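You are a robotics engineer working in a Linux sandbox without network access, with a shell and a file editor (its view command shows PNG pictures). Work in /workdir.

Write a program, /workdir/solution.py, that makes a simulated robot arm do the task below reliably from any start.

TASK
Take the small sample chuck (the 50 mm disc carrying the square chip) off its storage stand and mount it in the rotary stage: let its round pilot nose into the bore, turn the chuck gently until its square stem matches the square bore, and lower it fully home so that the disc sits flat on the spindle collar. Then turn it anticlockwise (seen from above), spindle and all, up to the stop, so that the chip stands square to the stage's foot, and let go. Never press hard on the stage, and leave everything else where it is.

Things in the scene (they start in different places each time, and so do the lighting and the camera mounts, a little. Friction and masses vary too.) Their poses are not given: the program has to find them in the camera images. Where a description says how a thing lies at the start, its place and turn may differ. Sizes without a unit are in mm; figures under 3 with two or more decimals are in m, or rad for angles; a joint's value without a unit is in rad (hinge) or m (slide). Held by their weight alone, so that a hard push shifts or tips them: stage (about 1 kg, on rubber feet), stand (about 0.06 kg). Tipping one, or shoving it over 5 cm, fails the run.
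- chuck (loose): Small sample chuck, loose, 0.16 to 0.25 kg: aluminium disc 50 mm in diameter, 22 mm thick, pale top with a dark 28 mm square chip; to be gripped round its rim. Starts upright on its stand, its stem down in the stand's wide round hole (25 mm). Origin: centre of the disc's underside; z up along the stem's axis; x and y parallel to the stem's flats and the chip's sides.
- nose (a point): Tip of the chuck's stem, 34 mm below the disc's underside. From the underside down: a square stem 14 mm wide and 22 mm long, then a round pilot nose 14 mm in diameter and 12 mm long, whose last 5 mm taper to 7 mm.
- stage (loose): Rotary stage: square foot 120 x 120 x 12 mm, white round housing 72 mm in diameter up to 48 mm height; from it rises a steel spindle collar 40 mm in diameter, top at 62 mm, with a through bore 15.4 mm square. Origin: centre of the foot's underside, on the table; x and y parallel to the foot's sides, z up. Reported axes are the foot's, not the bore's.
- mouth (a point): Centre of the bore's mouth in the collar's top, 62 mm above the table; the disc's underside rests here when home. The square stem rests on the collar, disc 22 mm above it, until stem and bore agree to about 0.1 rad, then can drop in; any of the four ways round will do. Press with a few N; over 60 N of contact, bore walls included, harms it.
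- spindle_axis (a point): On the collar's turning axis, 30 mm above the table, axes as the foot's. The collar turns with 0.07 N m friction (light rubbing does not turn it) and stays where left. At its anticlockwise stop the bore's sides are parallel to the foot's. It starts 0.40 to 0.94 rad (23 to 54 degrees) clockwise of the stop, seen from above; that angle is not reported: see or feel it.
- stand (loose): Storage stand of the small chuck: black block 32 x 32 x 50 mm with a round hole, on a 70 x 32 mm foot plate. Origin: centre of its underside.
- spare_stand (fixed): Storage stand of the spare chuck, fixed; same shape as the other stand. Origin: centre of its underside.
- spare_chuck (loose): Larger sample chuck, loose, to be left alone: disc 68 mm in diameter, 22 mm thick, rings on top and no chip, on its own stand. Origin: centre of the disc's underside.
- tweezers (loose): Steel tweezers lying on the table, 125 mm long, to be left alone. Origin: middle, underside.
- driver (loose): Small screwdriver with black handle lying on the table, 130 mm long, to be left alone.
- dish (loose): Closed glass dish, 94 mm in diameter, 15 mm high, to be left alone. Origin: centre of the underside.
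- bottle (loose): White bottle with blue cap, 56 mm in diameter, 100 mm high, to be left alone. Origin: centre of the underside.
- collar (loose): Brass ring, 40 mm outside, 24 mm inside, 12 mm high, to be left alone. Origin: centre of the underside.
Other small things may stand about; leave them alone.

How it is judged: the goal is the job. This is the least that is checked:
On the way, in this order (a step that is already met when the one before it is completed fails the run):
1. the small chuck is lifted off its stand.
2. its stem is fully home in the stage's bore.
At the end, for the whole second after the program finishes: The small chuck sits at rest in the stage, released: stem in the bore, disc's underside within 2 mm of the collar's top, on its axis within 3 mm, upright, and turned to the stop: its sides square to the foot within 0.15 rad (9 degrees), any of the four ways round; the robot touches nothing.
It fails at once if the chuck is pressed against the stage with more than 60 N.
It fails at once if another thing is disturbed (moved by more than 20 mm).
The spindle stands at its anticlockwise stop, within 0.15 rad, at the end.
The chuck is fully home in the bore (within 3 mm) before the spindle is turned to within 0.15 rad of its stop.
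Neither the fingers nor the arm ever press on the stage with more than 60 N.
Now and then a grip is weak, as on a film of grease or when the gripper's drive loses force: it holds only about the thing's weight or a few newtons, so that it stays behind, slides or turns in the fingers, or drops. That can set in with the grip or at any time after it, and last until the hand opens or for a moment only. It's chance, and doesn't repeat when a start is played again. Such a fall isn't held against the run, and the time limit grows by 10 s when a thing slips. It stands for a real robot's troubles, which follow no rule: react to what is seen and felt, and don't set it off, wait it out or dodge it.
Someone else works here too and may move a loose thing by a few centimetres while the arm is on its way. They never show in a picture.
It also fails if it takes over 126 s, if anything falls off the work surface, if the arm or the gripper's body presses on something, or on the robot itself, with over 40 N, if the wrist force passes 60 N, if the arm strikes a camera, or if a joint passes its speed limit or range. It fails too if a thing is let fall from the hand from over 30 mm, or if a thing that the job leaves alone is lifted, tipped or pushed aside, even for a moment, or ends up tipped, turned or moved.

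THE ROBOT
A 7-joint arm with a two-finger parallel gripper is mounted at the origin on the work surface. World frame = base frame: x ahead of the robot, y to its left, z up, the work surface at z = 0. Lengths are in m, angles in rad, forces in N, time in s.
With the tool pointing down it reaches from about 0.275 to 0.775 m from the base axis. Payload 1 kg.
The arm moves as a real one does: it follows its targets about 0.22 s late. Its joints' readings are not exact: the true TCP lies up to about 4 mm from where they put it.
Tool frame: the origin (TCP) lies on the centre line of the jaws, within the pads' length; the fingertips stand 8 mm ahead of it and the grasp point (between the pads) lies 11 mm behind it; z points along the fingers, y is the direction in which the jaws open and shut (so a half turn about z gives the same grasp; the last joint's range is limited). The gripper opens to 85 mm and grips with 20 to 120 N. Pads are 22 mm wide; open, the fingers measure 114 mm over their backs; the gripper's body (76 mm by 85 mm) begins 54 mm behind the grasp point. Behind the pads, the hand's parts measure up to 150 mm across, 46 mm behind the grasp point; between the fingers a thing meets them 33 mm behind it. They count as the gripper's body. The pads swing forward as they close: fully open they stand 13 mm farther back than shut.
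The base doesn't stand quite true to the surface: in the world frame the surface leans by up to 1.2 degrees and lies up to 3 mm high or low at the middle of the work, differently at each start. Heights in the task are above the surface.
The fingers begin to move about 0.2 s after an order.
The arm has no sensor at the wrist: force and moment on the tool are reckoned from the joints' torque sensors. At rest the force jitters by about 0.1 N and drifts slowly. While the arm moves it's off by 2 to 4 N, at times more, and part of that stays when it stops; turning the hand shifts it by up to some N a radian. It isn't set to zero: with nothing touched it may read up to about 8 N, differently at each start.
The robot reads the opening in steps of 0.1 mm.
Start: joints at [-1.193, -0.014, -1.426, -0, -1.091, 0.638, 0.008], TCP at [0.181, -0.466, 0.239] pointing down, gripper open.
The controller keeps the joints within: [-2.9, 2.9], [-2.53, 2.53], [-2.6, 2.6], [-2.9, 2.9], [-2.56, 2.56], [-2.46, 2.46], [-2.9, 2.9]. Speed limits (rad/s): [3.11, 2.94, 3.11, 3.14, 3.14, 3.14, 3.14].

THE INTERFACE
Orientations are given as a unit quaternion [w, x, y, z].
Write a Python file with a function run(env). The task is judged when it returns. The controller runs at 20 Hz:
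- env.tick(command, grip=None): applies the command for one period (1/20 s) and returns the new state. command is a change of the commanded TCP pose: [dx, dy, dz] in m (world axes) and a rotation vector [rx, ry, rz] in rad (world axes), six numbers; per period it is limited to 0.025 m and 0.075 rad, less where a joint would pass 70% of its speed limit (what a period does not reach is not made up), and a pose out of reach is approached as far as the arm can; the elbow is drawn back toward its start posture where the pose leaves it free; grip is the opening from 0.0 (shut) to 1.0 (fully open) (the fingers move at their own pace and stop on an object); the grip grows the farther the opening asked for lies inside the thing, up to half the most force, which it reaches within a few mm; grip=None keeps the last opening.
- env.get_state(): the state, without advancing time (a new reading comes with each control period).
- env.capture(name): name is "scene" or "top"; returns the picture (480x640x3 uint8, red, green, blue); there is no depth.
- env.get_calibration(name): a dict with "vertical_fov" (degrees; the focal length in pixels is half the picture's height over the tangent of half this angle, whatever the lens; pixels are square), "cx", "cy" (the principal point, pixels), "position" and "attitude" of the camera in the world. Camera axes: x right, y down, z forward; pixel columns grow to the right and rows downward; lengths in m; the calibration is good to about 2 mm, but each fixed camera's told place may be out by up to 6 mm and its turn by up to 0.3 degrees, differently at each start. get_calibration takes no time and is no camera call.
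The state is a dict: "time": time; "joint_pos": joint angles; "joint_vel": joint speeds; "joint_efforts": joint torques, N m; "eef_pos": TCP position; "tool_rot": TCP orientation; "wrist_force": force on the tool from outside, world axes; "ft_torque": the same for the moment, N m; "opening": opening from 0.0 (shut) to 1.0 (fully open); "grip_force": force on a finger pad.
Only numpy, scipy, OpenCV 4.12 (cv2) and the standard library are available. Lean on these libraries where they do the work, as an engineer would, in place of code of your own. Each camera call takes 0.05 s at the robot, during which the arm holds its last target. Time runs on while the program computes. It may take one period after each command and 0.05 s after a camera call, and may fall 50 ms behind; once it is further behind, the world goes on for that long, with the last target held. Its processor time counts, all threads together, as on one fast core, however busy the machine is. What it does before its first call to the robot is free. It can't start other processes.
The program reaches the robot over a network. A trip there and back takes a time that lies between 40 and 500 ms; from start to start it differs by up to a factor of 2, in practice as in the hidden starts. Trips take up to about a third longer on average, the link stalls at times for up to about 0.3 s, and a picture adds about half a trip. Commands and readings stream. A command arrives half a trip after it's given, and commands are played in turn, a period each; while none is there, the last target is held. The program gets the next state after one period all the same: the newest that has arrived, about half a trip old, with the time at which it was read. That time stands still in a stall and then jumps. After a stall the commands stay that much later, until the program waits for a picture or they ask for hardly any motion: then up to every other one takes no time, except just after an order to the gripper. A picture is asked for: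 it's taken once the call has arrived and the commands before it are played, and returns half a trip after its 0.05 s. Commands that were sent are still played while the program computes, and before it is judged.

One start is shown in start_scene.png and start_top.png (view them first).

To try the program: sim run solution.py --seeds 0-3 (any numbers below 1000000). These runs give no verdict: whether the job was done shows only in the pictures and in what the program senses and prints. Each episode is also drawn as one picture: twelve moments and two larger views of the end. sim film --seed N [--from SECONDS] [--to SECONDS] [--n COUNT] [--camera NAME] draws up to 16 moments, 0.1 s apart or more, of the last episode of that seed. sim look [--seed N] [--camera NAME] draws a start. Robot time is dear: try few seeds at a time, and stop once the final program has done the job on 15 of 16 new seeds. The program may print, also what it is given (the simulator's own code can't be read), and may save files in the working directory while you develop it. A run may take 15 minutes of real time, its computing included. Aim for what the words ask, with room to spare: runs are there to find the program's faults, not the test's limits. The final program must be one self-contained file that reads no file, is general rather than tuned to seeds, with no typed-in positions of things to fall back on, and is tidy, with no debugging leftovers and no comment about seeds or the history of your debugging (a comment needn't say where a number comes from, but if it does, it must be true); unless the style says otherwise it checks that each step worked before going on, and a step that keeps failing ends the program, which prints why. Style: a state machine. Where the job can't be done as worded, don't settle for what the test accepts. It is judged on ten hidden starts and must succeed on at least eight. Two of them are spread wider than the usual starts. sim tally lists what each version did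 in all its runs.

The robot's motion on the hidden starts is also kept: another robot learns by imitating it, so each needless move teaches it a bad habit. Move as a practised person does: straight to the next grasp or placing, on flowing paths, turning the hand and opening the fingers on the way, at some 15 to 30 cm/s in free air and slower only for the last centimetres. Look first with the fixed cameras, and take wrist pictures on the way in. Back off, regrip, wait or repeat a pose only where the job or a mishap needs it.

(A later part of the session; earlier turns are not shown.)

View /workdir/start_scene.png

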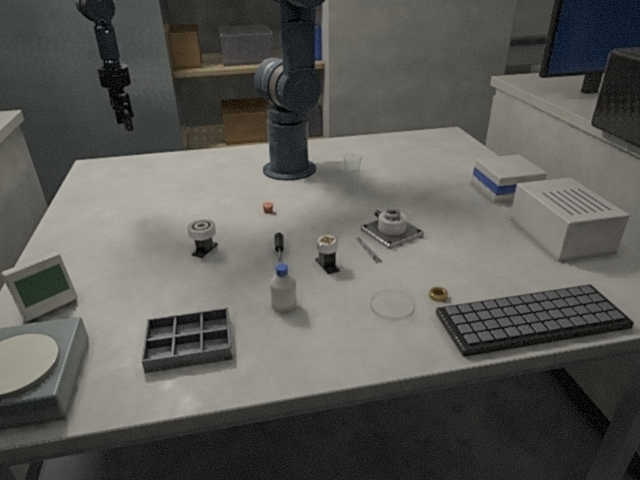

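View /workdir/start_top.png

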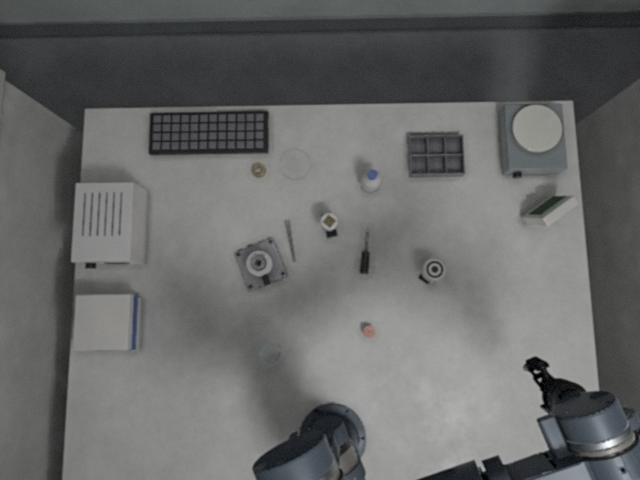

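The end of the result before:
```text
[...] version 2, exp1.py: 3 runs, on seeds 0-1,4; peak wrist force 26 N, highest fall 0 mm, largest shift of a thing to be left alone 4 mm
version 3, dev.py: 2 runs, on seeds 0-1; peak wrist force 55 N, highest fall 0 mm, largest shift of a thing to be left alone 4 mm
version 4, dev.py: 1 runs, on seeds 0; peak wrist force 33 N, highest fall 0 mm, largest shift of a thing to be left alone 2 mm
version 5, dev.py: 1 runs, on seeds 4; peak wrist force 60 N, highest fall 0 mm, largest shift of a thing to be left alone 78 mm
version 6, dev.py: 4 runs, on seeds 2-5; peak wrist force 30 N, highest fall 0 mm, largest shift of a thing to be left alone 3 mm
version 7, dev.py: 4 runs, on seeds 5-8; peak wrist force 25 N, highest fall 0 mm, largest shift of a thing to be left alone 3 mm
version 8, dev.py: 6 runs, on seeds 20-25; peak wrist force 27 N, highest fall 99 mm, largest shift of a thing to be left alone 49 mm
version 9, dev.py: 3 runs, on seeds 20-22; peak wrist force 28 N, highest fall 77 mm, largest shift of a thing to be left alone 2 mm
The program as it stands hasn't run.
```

```bash
cd /workdir && sed -n 125,320p src/d_job.py; cat data/d2.txt
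```

```text
        b.reset("chuck", [*top.cam.at_height(chip.pixel, height + CHIP)[:2], height], [0.05, 0.05, spread])
        b.see("top", lambda: b.chuck(CHIP), chip.pixel, 0.15)
        self.chip, self.chuck_pixel = chip.angle, None

    def spot_held_chuck(self, view, search):
        """Find the chuck in the hand, and notice if it has slid or tilted."""
        b, (pos, rot) = self.belief, self.arm.measured()
        hand = draw_hand(view.cam, b.tcp(pos), rot, self.arm.state["opening"])
        origin, axes = b.held(pos, rot), rot @ self.held_rot
        seen = view.held_chuck(origin, axes, hand, search)
        miss = seen.pixel - view.cam.project(origin)
        dbg('heldseen', miss, seen.quality)
        if self.aslant is not None or np.abs(miss).max() > 1.4:
            b.loosen("held", np.array([3, 0, 15]) * MM)
            tilted = view.held_chuck(origin, axes, hand, search, hinge=rot[:, 1])
            dbg('tilted', tilted.pixel - view.cam.project(origin), tilted.quality, tilted.angle)
            if abs(tilted.angle) > 0.15:
                self.say("the chuck has tilted in the fingers")
                seen, self.held_rot = tilted, turn([0, tilted.angle, 0]) @ self.held_rot
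        b.see("scene", lambda: b.held(pos, rot), seen.pixel, 0.25)

    # ---- poses

    def facing(self, point):
        return heading(self.belief.camera("scene").pos - point)

    def hand_rot(self, yaw):
        return self.belief.lean() @ rot_z(yaw) @ DOWNWARD

    def grasp_rot(self):
        """The grasp from which the stem meets the bore with the hand near VIEW_ANGLE."""
        b = self.belief
        facing = self.facing(b.chuck())
        if self.on_stage:
            return self.hand_rot(facing + VIEW_ANGLE / 2)
        off = wrap(self.facing(b.mouth()) + VIEW_ANGLE - (self.foot + self.spindle - self.chip) - facing)
        return self.hand_rot(facing + off - np.clip(off, -0.15, 0.15))

    def chuck_yaw(self, rot):
        return heading((rot @ self.held_rot)[:, 0])

    def from_foot(self, rot):
        """The held chuck's turn from the stage's foot, in the quarter round the spindle's travel."""
        return wrap(self.chuck_yaw(rot) - self.foot + 0.5) - 0.5

    def over_bore(self, height):
        """The arm's pose with the held chuck upright at `height` over the mouth, lined up with the bore."""
        b = self.belief
        if self.aslant is not None:
            yaw = self.chuck_yaw(self.aslant)
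        else:
            yaw = self.chuck_yaw(self.hand_rot(self.facing(b.mouth()) + VIEW_ANGLE))
            yaw += wrap(self.foot + self.spindle - yaw)
        rot = b.lean() @ rot_z(yaw) @ self.held_rot.T
        return b.reading(b.mouth() + height * b.lean()[:, 2] - rot @ b["held"]), rot

    def offset(self, pose=None):
        """The held chuck's origin from the mouth, along the table's axes."""
        b = self.belief
        return (b.held(*(pose or self.arm.measured())) - b.mouth()) @ b.lean()

    # ---- feeling

    def force(self):
        return self.arm.mean("wrist_force", 2) - self.zero

    def emptied(self):
        return self.lost if self.arm.state["opening"] < EMPTY else None

    def weak(self):
        return self.arm.mean("grip_force") < FIRM

    def blocked(self):
        old, new = self.arm.recent[-6], self.arm.recent[-1]
        return (self.force()[2] > 3.5 and new["time"] - old["time"] > 0.15
                and old["eef_pos"][2] - new["eef_pos"][2] < 0.2 * MM)

    def nudge(self, down=0.0, spin=0.0, give=2.0):
        """One period of motion along and about the bore's axis, giving way to sideways forces over `give`."""
        arm, axis, force = self.arm, self.belief.lean()[:, 2], self.force()
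        excess = np.hypot(*force[:2]) - give - 0.3 * abs(force[2])
        aside = cap(force * [1, 1, 0], np.clip(excess * 0.6 * MM, 0, 1.5 * MM))
        rot = turn(axis * spin * DT) @ arm.rot
        arm.step(arm.pos + (aside - down * axis) * DT + (arm.rot - rot) @ self.belief["held"], rot)
        if spin == 0:
            self.torques.append(arm.mean("ft_torque")[2])

    def sink_speed(self):
        """How fast the target may go down.

        The arm presses with about 7 N for each mm that its target lies beyond it, and its readings come
        late. So the target leads the reading by only a little where the chuck may land on something.
        """
        height = self.offset()[2]
        floor = height - (1.5 if self.force()[2] > 4 else 7) * MM
        for landing, lead in ((NOSE, 3 * MM), (SHOULDER, 1.4 * MM), (0.5 * MM, 1.2 * MM)):
            if height > landing - 1.3 * MM or landing < SHOULDER:
                floor = max(floor, min(height, landing + 1.3 * MM) - lead)
        target = self.offset((self.arm.pos, self.arm.rot))[2] + SAG
        return np.clip((target - floor) / 0.2, 0, 15 * MM)

    def close(self, origin, axes):
        """Shut the jaws on the chuck, easing upward because the pads swing down as they bite."""
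        b, arm = self.belief, self.arm
        for tick in range(35):
            if arm.state["grip_force"] > FIRM or self.emptied():
                break
            if arm.state["grip_force"] == 0:
                self.zero = arm.mean("wrist_force")
            rise = 0.25 * MM if 4 <= tick < 14 else 0
            arm.step(arm.pos + rise * UP, arm.rot, max(AROUND - 0.05 * tick, GRIP))
        pos, rot = arm.measured()
        b.reset("held", 0)
        b.observe(lambda: ((b.held(pos, rot) - origin()) @ rot)[::2], 0, 0.5 * MM)
        b.observe(lambda: b["held"][1], 0, 0.3 * MM)
        self.held_rot = rot.T @ axes
        dbg('held', b['held'] * 1e3, 'table', b['table'] * [1e3, 57, 57], 'alpha', heading(rot[:, 0]) - self.facing(pos))
        return arm.state["grip_force"] > FIRM and arm.state["opening"] < 0.64 and not self.emptied()

    def open_and_rise(self):
        self.arm.hold(6, AROUND)
        self.arm.move([Leg(55 * MM * UP, 0.15, least=0.8)])
        self.aslant = None

    # ---- the states of an untroubled run

    def survey(self):
        b, arm = self.belief, self.arm
        top = self.view("top")
        chip, stage = top.chip_from_above(STAND_TOP + CHIP), top.stage_from_above(MOUTH)
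        if not (chip and stage):
            return self.mishap("the chuck or the stage is not to be seen", self.survey)
        mouth, yaw = stage
        bore, _ = top.square(mouth, 15.4, 15)
        stage = top.stage(top.cam.at_height(bore.pixel, MOUTH), np.eye(3), yaw, bore.angle - yaw)
        self.foot = stage.angle
        self.spindle = SPINDLE_MIDDLE + np.clip(wrap(bore.angle - stage.angle - SPINDLE_MIDDLE), -0.25, 0.25)
        b.reset("stage", top.cam.at_height(stage.pixel, MOUTH)[:2])
        b.see("top", b.mouth, (stage.pixel + bore.pixel) / 2, 0.2)
        self.place_chuck(top, chip, STAND_TOP, 0.2 * MM)
        side = np.sign((top.cam.pos - arm.pos) @ arm.rot[:, 1])
        finger = box(22, 22, -100, -10) + side * np.array([0, 57 * MM, 0])
        hand = top.hand(arm.pos, arm.rot, arm.state["opening"], finger, 4)
        dbg('tophand', hand.pixel - top.cam.project(arm.pos), hand.quality, 'spindle', self.spindle, 'foot', self.foot, 'chip', self.chip, 'at', b['chuck'][:2], b['stage'])
        if hand.quality > 0.5:
            b.see("top", lambda: b.tcp(arm.pos), hand.pixel, 0.5)
        scene = self.view("scene")
        self.spot_stage(scene)
        self.spot_standing_chuck(scene)
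        return self.approach

    def approach(self):
        b, arm = self.belief, self.arm
        way = b.reading(b.chuck(DISC + 28 * MM)) - arm.pos
        legs = [Leg(way * [1, 1, 0], 0.28), Leg(way * UP, 0.2, overlap=0.85, least=0.8)]
        arm.move(legs, self.grasp_rot(), grip=1.0)
        if not self.on_stage:
            self.stand = b.chuck()
        if not self.spot_standing_chuck(self.look()):
            return self.mishap("the chuck is not where it was", self.search)
        return self.grasp

    def grasp(self):
        b, arm = self.belief, self.arm
        way = b.reading(b.chuck(GRASP_HEIGHT)) - arm.pos
        aside = np.hypot(*way[:2]) > 8 * MM
        legs = [Leg(way * [1, 1, 0], 0.15, least=0.3), Leg(way * UP, 0.09, overlap=0.15 if aside else 0.3, least=0.8)]
        arm.move(legs, self.grasp_rot(), grip=AROUND)
        if not self.close(b.chuck, b.lean() @ rot_z(self.chip)):
            return self.mishap("no firm grip", self.let_go)
        if self.on_stage:
            return self.lower
        self.stand = b.chuck()
        return self.carry

    def carry(self):
        arm = self.arm
        pos, rot = self.over_bore(HOVER)
        rise = (max(pos[2], arm.pos[2]) + 25 * MM - arm.pos[2]) * self.belief.lean()[:, 2]
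        way = pos - arm.pos - rise
        legs = [Leg(rise, 0.2, least=0.9), Leg(way * [1, 1, 0], 0.28, overlap=0.45),
                Leg(way * UP, 0.15, overlap=0.65, least=0.8)]
        return arm.move(legs, rot, turn_on=1, watch=self.emptied) or self.aim

    def aim(self):
        view = self.look()
        if self.emptied():
            return self.lost
        self.spot_held_chuck(view, 6)
        if not self.spot_stage(view):
            return self.mishap("the stage is not to be seen", self.aim)
        dbg('held', self.belief['held'] * 1e3, 'table', self.belief['table'] * [1e3, 57, 57])
        return self.enter

    def enter(self):
        """Let the nose into the bore."""
seed 20: ran (87.71 s, 2.97 s of it while the program computed)
  peaks (forces smoothed over 0.04 s; joint_speed as a share of its limit): {'wrist_N': 27.98, 'joint_speed': 0.36}; upsets: ['stage was moved 26 mm at 8.9 s']
  printed:
    name d2_08975
       0.0 s  survey
              tophand [3.95 0.43] 0.881 spindle -0.761 foot 6.055 chip 0.351 at [ 0.63 -0.33] [0.48 0.26]
              stage [-0.67  2.67] 0.710 0.700 -0.000
              chuck [-0.86 -1.7 ] 0.952 0.021 30.647 112.323
       0.9 s  approach
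              hand [-0.41  0.77] 0.897 rest [ 0.27 -0.44  1.25]
              chuck [-0.16 -0.02] 0.952 0.040 32.670 123.424
       4.4 s  grasp
              held [-0.53 -0.    4.67] table [ 0.5   0.25 -0.95] alpha 0.056
       6.3 s  carry
              dropped at 37
       9.2 s  lost
       9.9 s  search
              chip None
              stage [ 2.67 -4.26] 0.634 0.700 0.004
      14.4 s  the stage has been moved
              fallen 0.637 [array([0.53, 0.08, 0.03]), np.float64(1.6759848121832979), 1.016]
      14.4 s  pick_up
              crowding 10.666138 1.676 -0.134
              held [ 6.56 -0.   -1.85] table [ 0.5   0.25 -0.95] alpha -1.176
      22.7 s  carry
      27.3 s  aim
              hand [1.36 0.2 ] 0.748 rest [0. 0. 0.]
              heldseen [0.7  0.68] 0.817
              tilted [0.56 0.72] 0.838 0.031
              stage [0.54 0.04] 0.630 0.700 0.010
              held [ 8.84  0.01 -2.5 ] table [ 0.66  0.24 -0.9 ]
      28.4 s  enter
              inbore [ 0.83  0.5  26.86] [ 1.91 -3.54 -0.6 ]
      32.1 s  lower
              blocked [ 0.06 -0.18 23.74] [ 3.95 -0.42  7.91]
      32.9 s  check_hold
              hand [-0.14  0.59] 0.738 rest [-0.17  1.98  2.33]
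              heldseen [ 1.11 11.47] 0.589
              tilted [ 0.41 11.95] 0.659 -0.223
      33.8 s  the chuck has tilted in the fingers
              check [  0.61   2.9  -11.02]
      33.8 s  let_go
      35.0 s  search
              chip Sighting(pixel=array([217.71, 271.66]), quality=np.float64(0.9504506770950476), angle=np.float64(0.5274445402637356))
              chuck [0.12 3.47] 0.740 0.059 50.122 111.520
              found [461.81 280.74  62.39] 0.756
      39.0 s  resume
      39.0 s  approach
              hand [-0.5   0.25] 0.913 rest [0.49 1.37 1.21]
              chuck [0.1  0.17] 0.752 0.024 50.673 119.123
      42.0 s  grasp
              held [-0.13 -0.    4.89] table [ 1.47  0.15 -0.87] alpha -0.301
      43.9 s  lower
              blocked [0.64 0.92 0.73] [-3.4  -2.12  9.51]
      43.9 s  the grip has gone weak
      43.9 s  check_hold
              hand [-0.32  0.04] 0.931 rest [ 0.93  0.96 -0.67]
              heldseen [-0.03 -0.09] 0.585
              check [0.37 0.65 0.81]
      44.8 s  let_go
      45.9 s  search
              chip Sighting(pixel=array([217.46, 271.35]), quality=np.float64(0.9474893617169403), angle=np.float64(0.5279197218378816))
              chuck [0.26 3.23] 0.771 -0.083 47.866 113.075
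              found [463.31 282.17  63.13] 0.756
      49.1 s  resume
      49.1 s  approach
              hand [ 0.03 -0.01] 0.912 rest [ 0.08 -0.05  0.3 ]
              chuck [0.33 0.12] 0.785 0.007 49.722 121.297
      52.0 s  grasp
              held [0.04 0.   3.73] table [ 1.46  0.17 -0.86] alpha -0.301
      53.9 s  lower
              blocked [0.13 0.15 0.94] [-3.35 -3.02 10.49]
      53.9 s  the grip has gone weak
      53.9 s  check_hold
              hand [-0.19 -0.03] 0.930 rest [-0.08  0.06 -1.82]
              heldseen [ 0.07 -0.06] 0.565
              check [0.02 0.13 0.95]
      54.8 s  let_go
      55.9 s  search
              chip Sighting(pixel=array([217.43, 271.34]), quality=np.float64(0.9440877220955544), angle=np.float64(0.5264377480405098))
              chuck [0.41 3.26] 0.773 -0.016 47.979 112.253
              found [463.34 282.49  63.  ] 0.755
      59.0 s  resume
      59.0 s  approach
              hand [0.03 0.03] 0.918 rest [ 0.38 -0.76  0.21]
              chuck [0.4  0.09] 0.774 0.042 50.009 120.788
      61.9 s  grasp
              held [-0.09  0.    3.63] table [ 1.42  0.16 -0.87] alpha -0.301
      63.8 s  lower
              blocked [-0.12 -0.11  0.86] [-2.85 -2.87 15.06]
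      63.8 s  the grip has gone weak
      63.8 s  check_hold
              hand [-0.15  0.  ] 0.931 rest [-0.14 -0.2  -1.84]
              heldseen [ 0.1  -0.02] 0.592
              check [-0.14 -0.06  0.88]
      64.6 s  let_go
      65.8 s  search
              chip Sighting(pixel=array([217.36, 271.31]), quality=np.float64(0.943177663642472), angle=np.float64(0.5303008733046588))
              chuck [0.56 3.27] 0.774 0.001 48.924 112.010
              found [463.45 282.95  62.96] 0.759
      69.0 s  resume
      69.0 s  approach
              hand [-0.02  0.03] 0.918 rest [ 0.22 -0.56  0.13]
              chuck [0.4  0.09] 0.775 0.031 51.119 120.331
      72.0 s  grasp
              held [-0.13  0.    3.54] table [ 1.39  0.16 -0.87] alpha -0.301
      73.8 s  lower
              blocked [-0.16 -0.13  0.81] [-2.89 -2.85 12.04]
      73.8 s  the grip has gone weak
      73.8 s  check_hold
              hand [-0.12 -0.01] 0.933 rest [-0.15 -0.28 -1.95]
              heldseen [ 0.23 -0.03] 0.604
              check [-0.16  0.02  0.8 ]
      74.8 s  let_go
      76.0 s  search
              chip Sighting(pixel=array([217.24, 271.19]), quality=np.float64(0.9506471095394189), angle=np.float64(0.5236114032989695))
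              chuck [0.26 3.32] 0.769 -0.399 48.727 111.830
              found [463.53 283.07  62.87] 0.752
      79.1 s  resume
      79.1 s  approach
              hand [-0.03  0.05] 0.919 rest [ 0.14 -1.22  0.04]
              chuck [0.3  0.11] 0.779 0.023 50.901 119.575
      82.1 s  grasp
              held [-0.62 -0.    3.52] table [ 1.35  0.14 -0.88] alpha -0.302
      84.0 s  lower
              blocked [-0.3  -0.38  0.67] [-1.81 -0.64 12.69]
      84.0 s  the grip has gone weak
      84.0 s  check_hold
              hand [-0.13  0.01] 0.930 rest [ 0.1  -0.74 -1.93]
              heldseen [ 0.36 -0.02] 0.578
              check [-0.25 -0.1   0.66]
      84.9 s  let_go
    Giving up: step 'search' keeps failing.
seed 21: ran (108.27 s, 2.54 s of it while the program computed)
  peaks (forces smoothed over 0.04 s; joint_speed as a share of its limit): {'wrist_N': 26.76, 'joint_speed': 0.37}
  printed:
    name d2_98465
       0.0 s  survey
              tophand [-1.67 -1.44] 0.901 spindle -0.830 foot 0.168 chip 1.014 at [ 0.64 -0.1 ] [0.45 0.19]
              stage [-2.08 -2.2 ] 0.787 0.654 -0.012
              chuck [-1.35 -1.9 ] 0.775 -0.006 64.365 108.207
       1.2 s  approach
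              hand [-0.06  0.4 ] 0.835 rest [ 0.27 -0.37  0.85]
              chuck [ 0.64 -0.34] 0.768 0.014 65.986 111.233
       5.4 s  grasp
              held [-0.66 -0.    4.74] table [1.85 0.06 0.06] alpha -0.563
       7.5 s  carry
              dropped at 24
       9.8 s  lost
      10.8 s  search
              chip None
              stage [-0.13 -0.11] 0.736 0.650 -0.019
              fallen 0.515 [array([0.52, 0.09, 0.03]), np.float64(2.1549132950772423), 1.5707963267948966]
      15.6 s  pick_up
              crowding 4.553711 2.155 0.571
              held [ 8.43 -0.    1.48] table [1.88 0.04 0.08] alpha -0.687
      24.1 s  carry
      28.5 s  aim
              hand [1.47 0.21] 0.807 rest [0.55 0.17 0.39]
              heldseen [1.04 1.28] 0.830
              tilted [1.   1.31] 0.816 -0.046
              stage [-0.1 -0.1] 0.772 0.645 -0.014
              held [12.26  0.02  0.92] table [ 1.77 -0.    0.13]
      29.7 s  enter
              inbore [-0.24 -0.7  26.75] [-0.52  0.27  0.72]
      33.3 s  lower
              blocked [ 0.07 -0.07 22.77] [-0.25  2.23  6.61]
      34.2 s  check_hold
              hand [0.95 0.33] 0.769 rest [ 0.1  -0.28  1.55]
              heldseen [-0.85  0.3 ] 0.837
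              tilted [-1.12  0.37] 0.814 -0.092
              check [ 0.31 -2.32 21.95]
      35.3 s  let_go
      36.5 s  search
              chip Sighting(pixel=array([250.81, 288.27]), quality=np.float64(0.9412402597741596), angle=np.float64(0.45132769107730913))
              chuck [-0.63 -3.41] 0.474 -0.132 55.184 117.292
              found [445.08 185.19  83.46] 0.283
      41.0 s  resume
      41.0 s  approach
              hand [ 0.09 -0.01] 0.927 rest [0.04 0.13 1.25]
              chuck [-0.09  0.19] 0.536 -0.120 51.024 117.833
      44.0 s  grasp
              held [-0.51 -0.    4.4 ] table [1.92 0.02 0.19] alpha -0.301
      46.0 s  lower
              blocked [-0.08 -0.03 21.16] [-3.66 -2.61  9.49]
      46.0 s  the grip has gone weak
      46.0 s  check_hold
              hand [0.12 0.28] 0.936 rest [ 0.05 -0.71 -1.11]
              heldseen [ 0.75 -0.08] 0.791
              check [ 0.09  0.76 21.13]
      47.2 s  let_go
      48.4 s  search
              chip Sighting(pixel=array([250.84, 288.23]), quality=np.float64(0.9383746772772945), angle=np.float64(0.4550126867716482))
              chuck [-0.47 -3.34] 0.475 -0.097 53.540 117.573
              found [444.78 184.61  83.22] 0.287
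      51.9 s  resume
      51.9 s  approach
              hand [-0.16  0.04] 0.924 rest [-1.31 -1.55 -2.54]
              chuck [-0.16  0.21] 0.533 -0.146 48.183 118.171
      54.8 s  grasp
              held [0.06 0.   0.72] table [ 2.04 -0.05  0.2 ] alpha -0.299
      56.9 s  lower
      56.9 s  the grip has gone weak
      56.9 s  check_hold
              hand [0.02 0.19] 0.931 rest [0. 0. 0.]
              heldseen [ 0.44 -0.35] 0.793
              check [-1.01 -0.82 21.27]
      58.0 s  lower
      73.1 s  the chuck does not come home as it should
      73.1 s  check_hold
              hand [-0.03  0.16] 0.932 rest [0.19 0.06 2.01]
              heldseen [ 0.34 -0.16] 0.818
              check [-0.82 -0.53 21.36]
      74.2 s  lower
      89.3 s  the chuck does not come home as it should
      89.3 s  check_hold
              hand [-0.05  0.13] 0.932 rest [0.19 0.06 2.  ]
              heldseen [ 0.28 -0.12] 0.821
              check [-0.82 -0.39 21.4 ]
      90.4 s  lower
     105.5 s  the chuck does not come home as it should
     105.5 s  check_hold
              hand [-0.05  0.11] 0.931 rest [0.19 0.06 2.01]
              heldseen [ 0.2  -0.07] 0.817
              check [-0.82 -0.3  21.42]
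    Giving up: step 'lower' keeps failing.
seed 22: ran (90.55 s, 2.97 s of it while the program computed)
  peaks (forces smoothed over 0.04 s; joint_speed as a share of its limit): {'wrist_N': 25.79, 'joint_speed': 0.6}
  printed:
    name d2_95402
       0.0 s  survey
              tophand [1.98 1.81] 0.874 spindle -0.849 foot 5.829 chip -0.184 at [0.59 0.11] [0.56 0.32]
              stage [ 0.07 -0.58] 0.640 0.679 -0.005
              chuck [ 0.63 -0.65] 0.869 0.003 65.737 129.015
       1.1 s  approach
              hand [0.18 0.07] 0.921 rest [ 0.24 -0.3   1.08]
              chuck [ 0.08 -0.04] 0.888 -0.001 65.059 130.072
       5.5 s  grasp
              held [-0.49  0.    4.76] table [ 0.78  0.06 -0.08] alpha 0.198
       7.5 s  carry
              dropped at 36
       9.9 s  aim
              hand [ 0.32 -0.52] 0.858 rest [ 0.28 -0.3   1.05]
      11.0 s  lost
      11.8 s  search
              chip None
              stage [-0.14  0.04] 0.639 0.677 -0.005
              fallen 0.658 [array([0.4 , 0.22, 0.03]), np.float64(1.8423434184045582), 1.016]
      17.1 s  pick_up
              crowding 0.0 1.842 0.166
              held [-7.78  0.    3.06] table [ 0.48  0.05 -0.18] alpha 2.189
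      26.3 s  carry
      29.6 s  aim
              hand [-0.16 -0.17] 0.892 rest [ 0.29 -0.61  1.18]
              heldseen [-0.95  0.36] 0.754
              tilted [-1.01  0.35] 0.743 0.002
              stage [-0.23 -0.03] 0.598 0.679 -0.005
              held [-11.16   0.02   2.39] table [ 0.55  0.06 -0.17]
      30.6 s  enter
              inbore [-0.19  0.48 26.37] [-3.04  3.59  2.04]
      33.9 s  lower
              blocked [-0.3   0.28 21.52] [0.42 1.11 3.69]
      35.5 s  check_hold
              hand [-0.05  0.02] 0.903 rest [ 0.57 -0.22  1.62]
              heldseen [-0.15  0.23] 0.716
              tilted [-0.34  0.07] 0.712 -0.037
              check [-0.42  0.73 20.52]
      36.5 s  let_go
      37.7 s  search
              chip Sighting(pixel=array([209.55, 239.25]), quality=np.float64(0.9110617323844304), angle=np.float64(1.1226055755538409))
              chuck [-1.11 -3.47] 0.506 0.012 78.195 124.088
              found [561.68 322.76  82.68] 0.006
      41.0 s  resume
      41.0 s  approach
              hand [-0.19  0.21] 0.915 rest [ 0.05 -0.65  1.02]
              chuck [ 0.3  -0.03] 0.518 0.139 78.381 125.069
      43.8 s  grasp
              held [-0.48  0.    4.45] table [ 0.5   0.04 -0.16] alpha -0.300
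      45.8 s  lower
              blocked [ 0.27  0.26 20.75] [-2.6  -0.22  6.19]
      45.8 s  the grip has gone weak
      45.8 s  check_hold
              hand [-0.11  0.39] 0.940 rest [ 0.3  -0.27 -1.05]
              heldseen [ 1.09 -0.2 ] 0.807
              check [ 0.59  1.38 20.98]
      46.8 s  let_go
      48.0 s  search
              chip Sighting(pixel=array([209.64, 239.3 ]), quality=np.float64(0.9110731912040352), angle=np.float64(1.1572030631163592))
              chuck [-0.6  -3.43] 0.486 0.051 78.622 123.984
              found [560.9  323.    82.48] 0.041
      51.1 s  resume
      51.1 s  approach
              hand [-0.45 -0.02] 0.916 rest [-0.04 -0.4   0.88]
              chuck [ 0.49 -0.26] 0.503 0.094 81.673 124.565
      54.0 s  grasp
              held [-0.13  0.    3.87] table [ 0.37 -0.05 -0.14] alpha -0.300
      56.0 s  lower
              blocked [ 0.13  0.14 20.81] [-4.11 -4.27  8.46]
      56.0 s  the grip has gone weak
      56.0 s  check_hold
              hand [-0.17  0.2 ] 0.935 rest [ 0.14 -0.02 -1.62]
              heldseen [ 0.81 -0.23] 0.810
              check [ 0.23  0.83 21.07]
      57.0 s  let_go
      58.2 s  search
              chip Sighting(pixel=array([209.64, 239.32]), quality=np.float64(0.9061367133416381), angle=np.float64(1.1593272693887806))
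              chuck [-0.74 -3.34] 0.505 0.035 78.717 123.966
              found [560.43 323.26  82.26] 0.043
      61.4 s  resume
      61.4 s  approach
              hand [-0.2  0.1] 0.918 rest [ 0.24 -0.62  0.47]
              chuck [ 0.45 -0.37] 0.505 0.081 83.313 124.739
      64.2 s  grasp
              held [ 0.03 -0.    3.97] table [ 0.27 -0.12 -0.13] alpha -0.300
      66.2 s  lower
              blocked [ 0.12  0.12 20.73] [-4.13 -3.56  6.76]
      66.2 s  the grip has gone weak
      66.2 s  check_hold
              hand [-0.18  0.17] 0.938 rest [ 0.13  0.17 -1.51]
              heldseen [ 0.65 -0.22] 0.788
              check [ 0.18  0.65 20.98]
      67.3 s  let_go
      68.4 s  search
              chip Sighting(pixel=array([209.54, 239.29]), quality=np.float64(0.9069816313639995), angle=np.float64(1.189712764519366))
              chuck [-0.98 -3.48] 0.497 -0.011 81.499 122.766
              found [560.02 323.4   82.7 ] 0.073
      71.7 s  resume
      71.7 s  approach
              hand [-0.25  0.09] 0.911 rest [ 0.25 -1.09  0.66]
              chuck [ 0.35 -0.27] 0.502 0.032 86.529 123.073
      74.4 s  grasp
              held [-0.25 -0.    3.67] table [ 0.2  -0.18 -0.12] alpha -0.300
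      76.5 s  lower
              blocked [-0.04 -0.04 21.04] [-0.68 -0.53  6.73]
      76.5 s  the grip has gone weak
      76.5 s  check_hold
              hand [-0.17  0.14] 0.937 rest [ 0.2  -0.16 -1.83]
              heldseen [ 0.52 -0.16] 0.774
              check [-0.01  0.37 21.19]
      77.5 s  let_go
      78.7 s  search
              chip Sighting(pixel=array([209.61, 239.31]), quality=np.float64(0.9064071595770797), angle=np.float64(1.1627758083143533))
              chuck [-0.88 -3.39] 0.503 0.020 78.989 123.153
              found [559.74 323.48  82.44] 0.046
      81.9 s  resume
      81.9 s  approach
              hand [-0.31  0.11] 0.914 rest [ 0.24 -0.97  0.82]
              chuck [ 0.38 -0.32] 0.507 0.071 83.967 123.627
      84.7 s  grasp
              held [-0.39  0.    3.9 ] table [ 0.16 -0.22 -0.12] alpha -0.300
      86.7 s  lower
              blocked [-0.02 -0.01 20.84] [-0.52 -0.41  4.07]
      86.7 s  the grip has gone weak
      86.7 s  check_hold
              hand [-0.16  0.1 ] 0.938 rest [ 0.32 -0.23 -1.64]
              heldseen [ 0.51 -0.26] 0.774
              check [-0.05  0.37 21.09]
      87.7 s  let_go
    Giving up: step 'search' keeps failing.
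3 run
```

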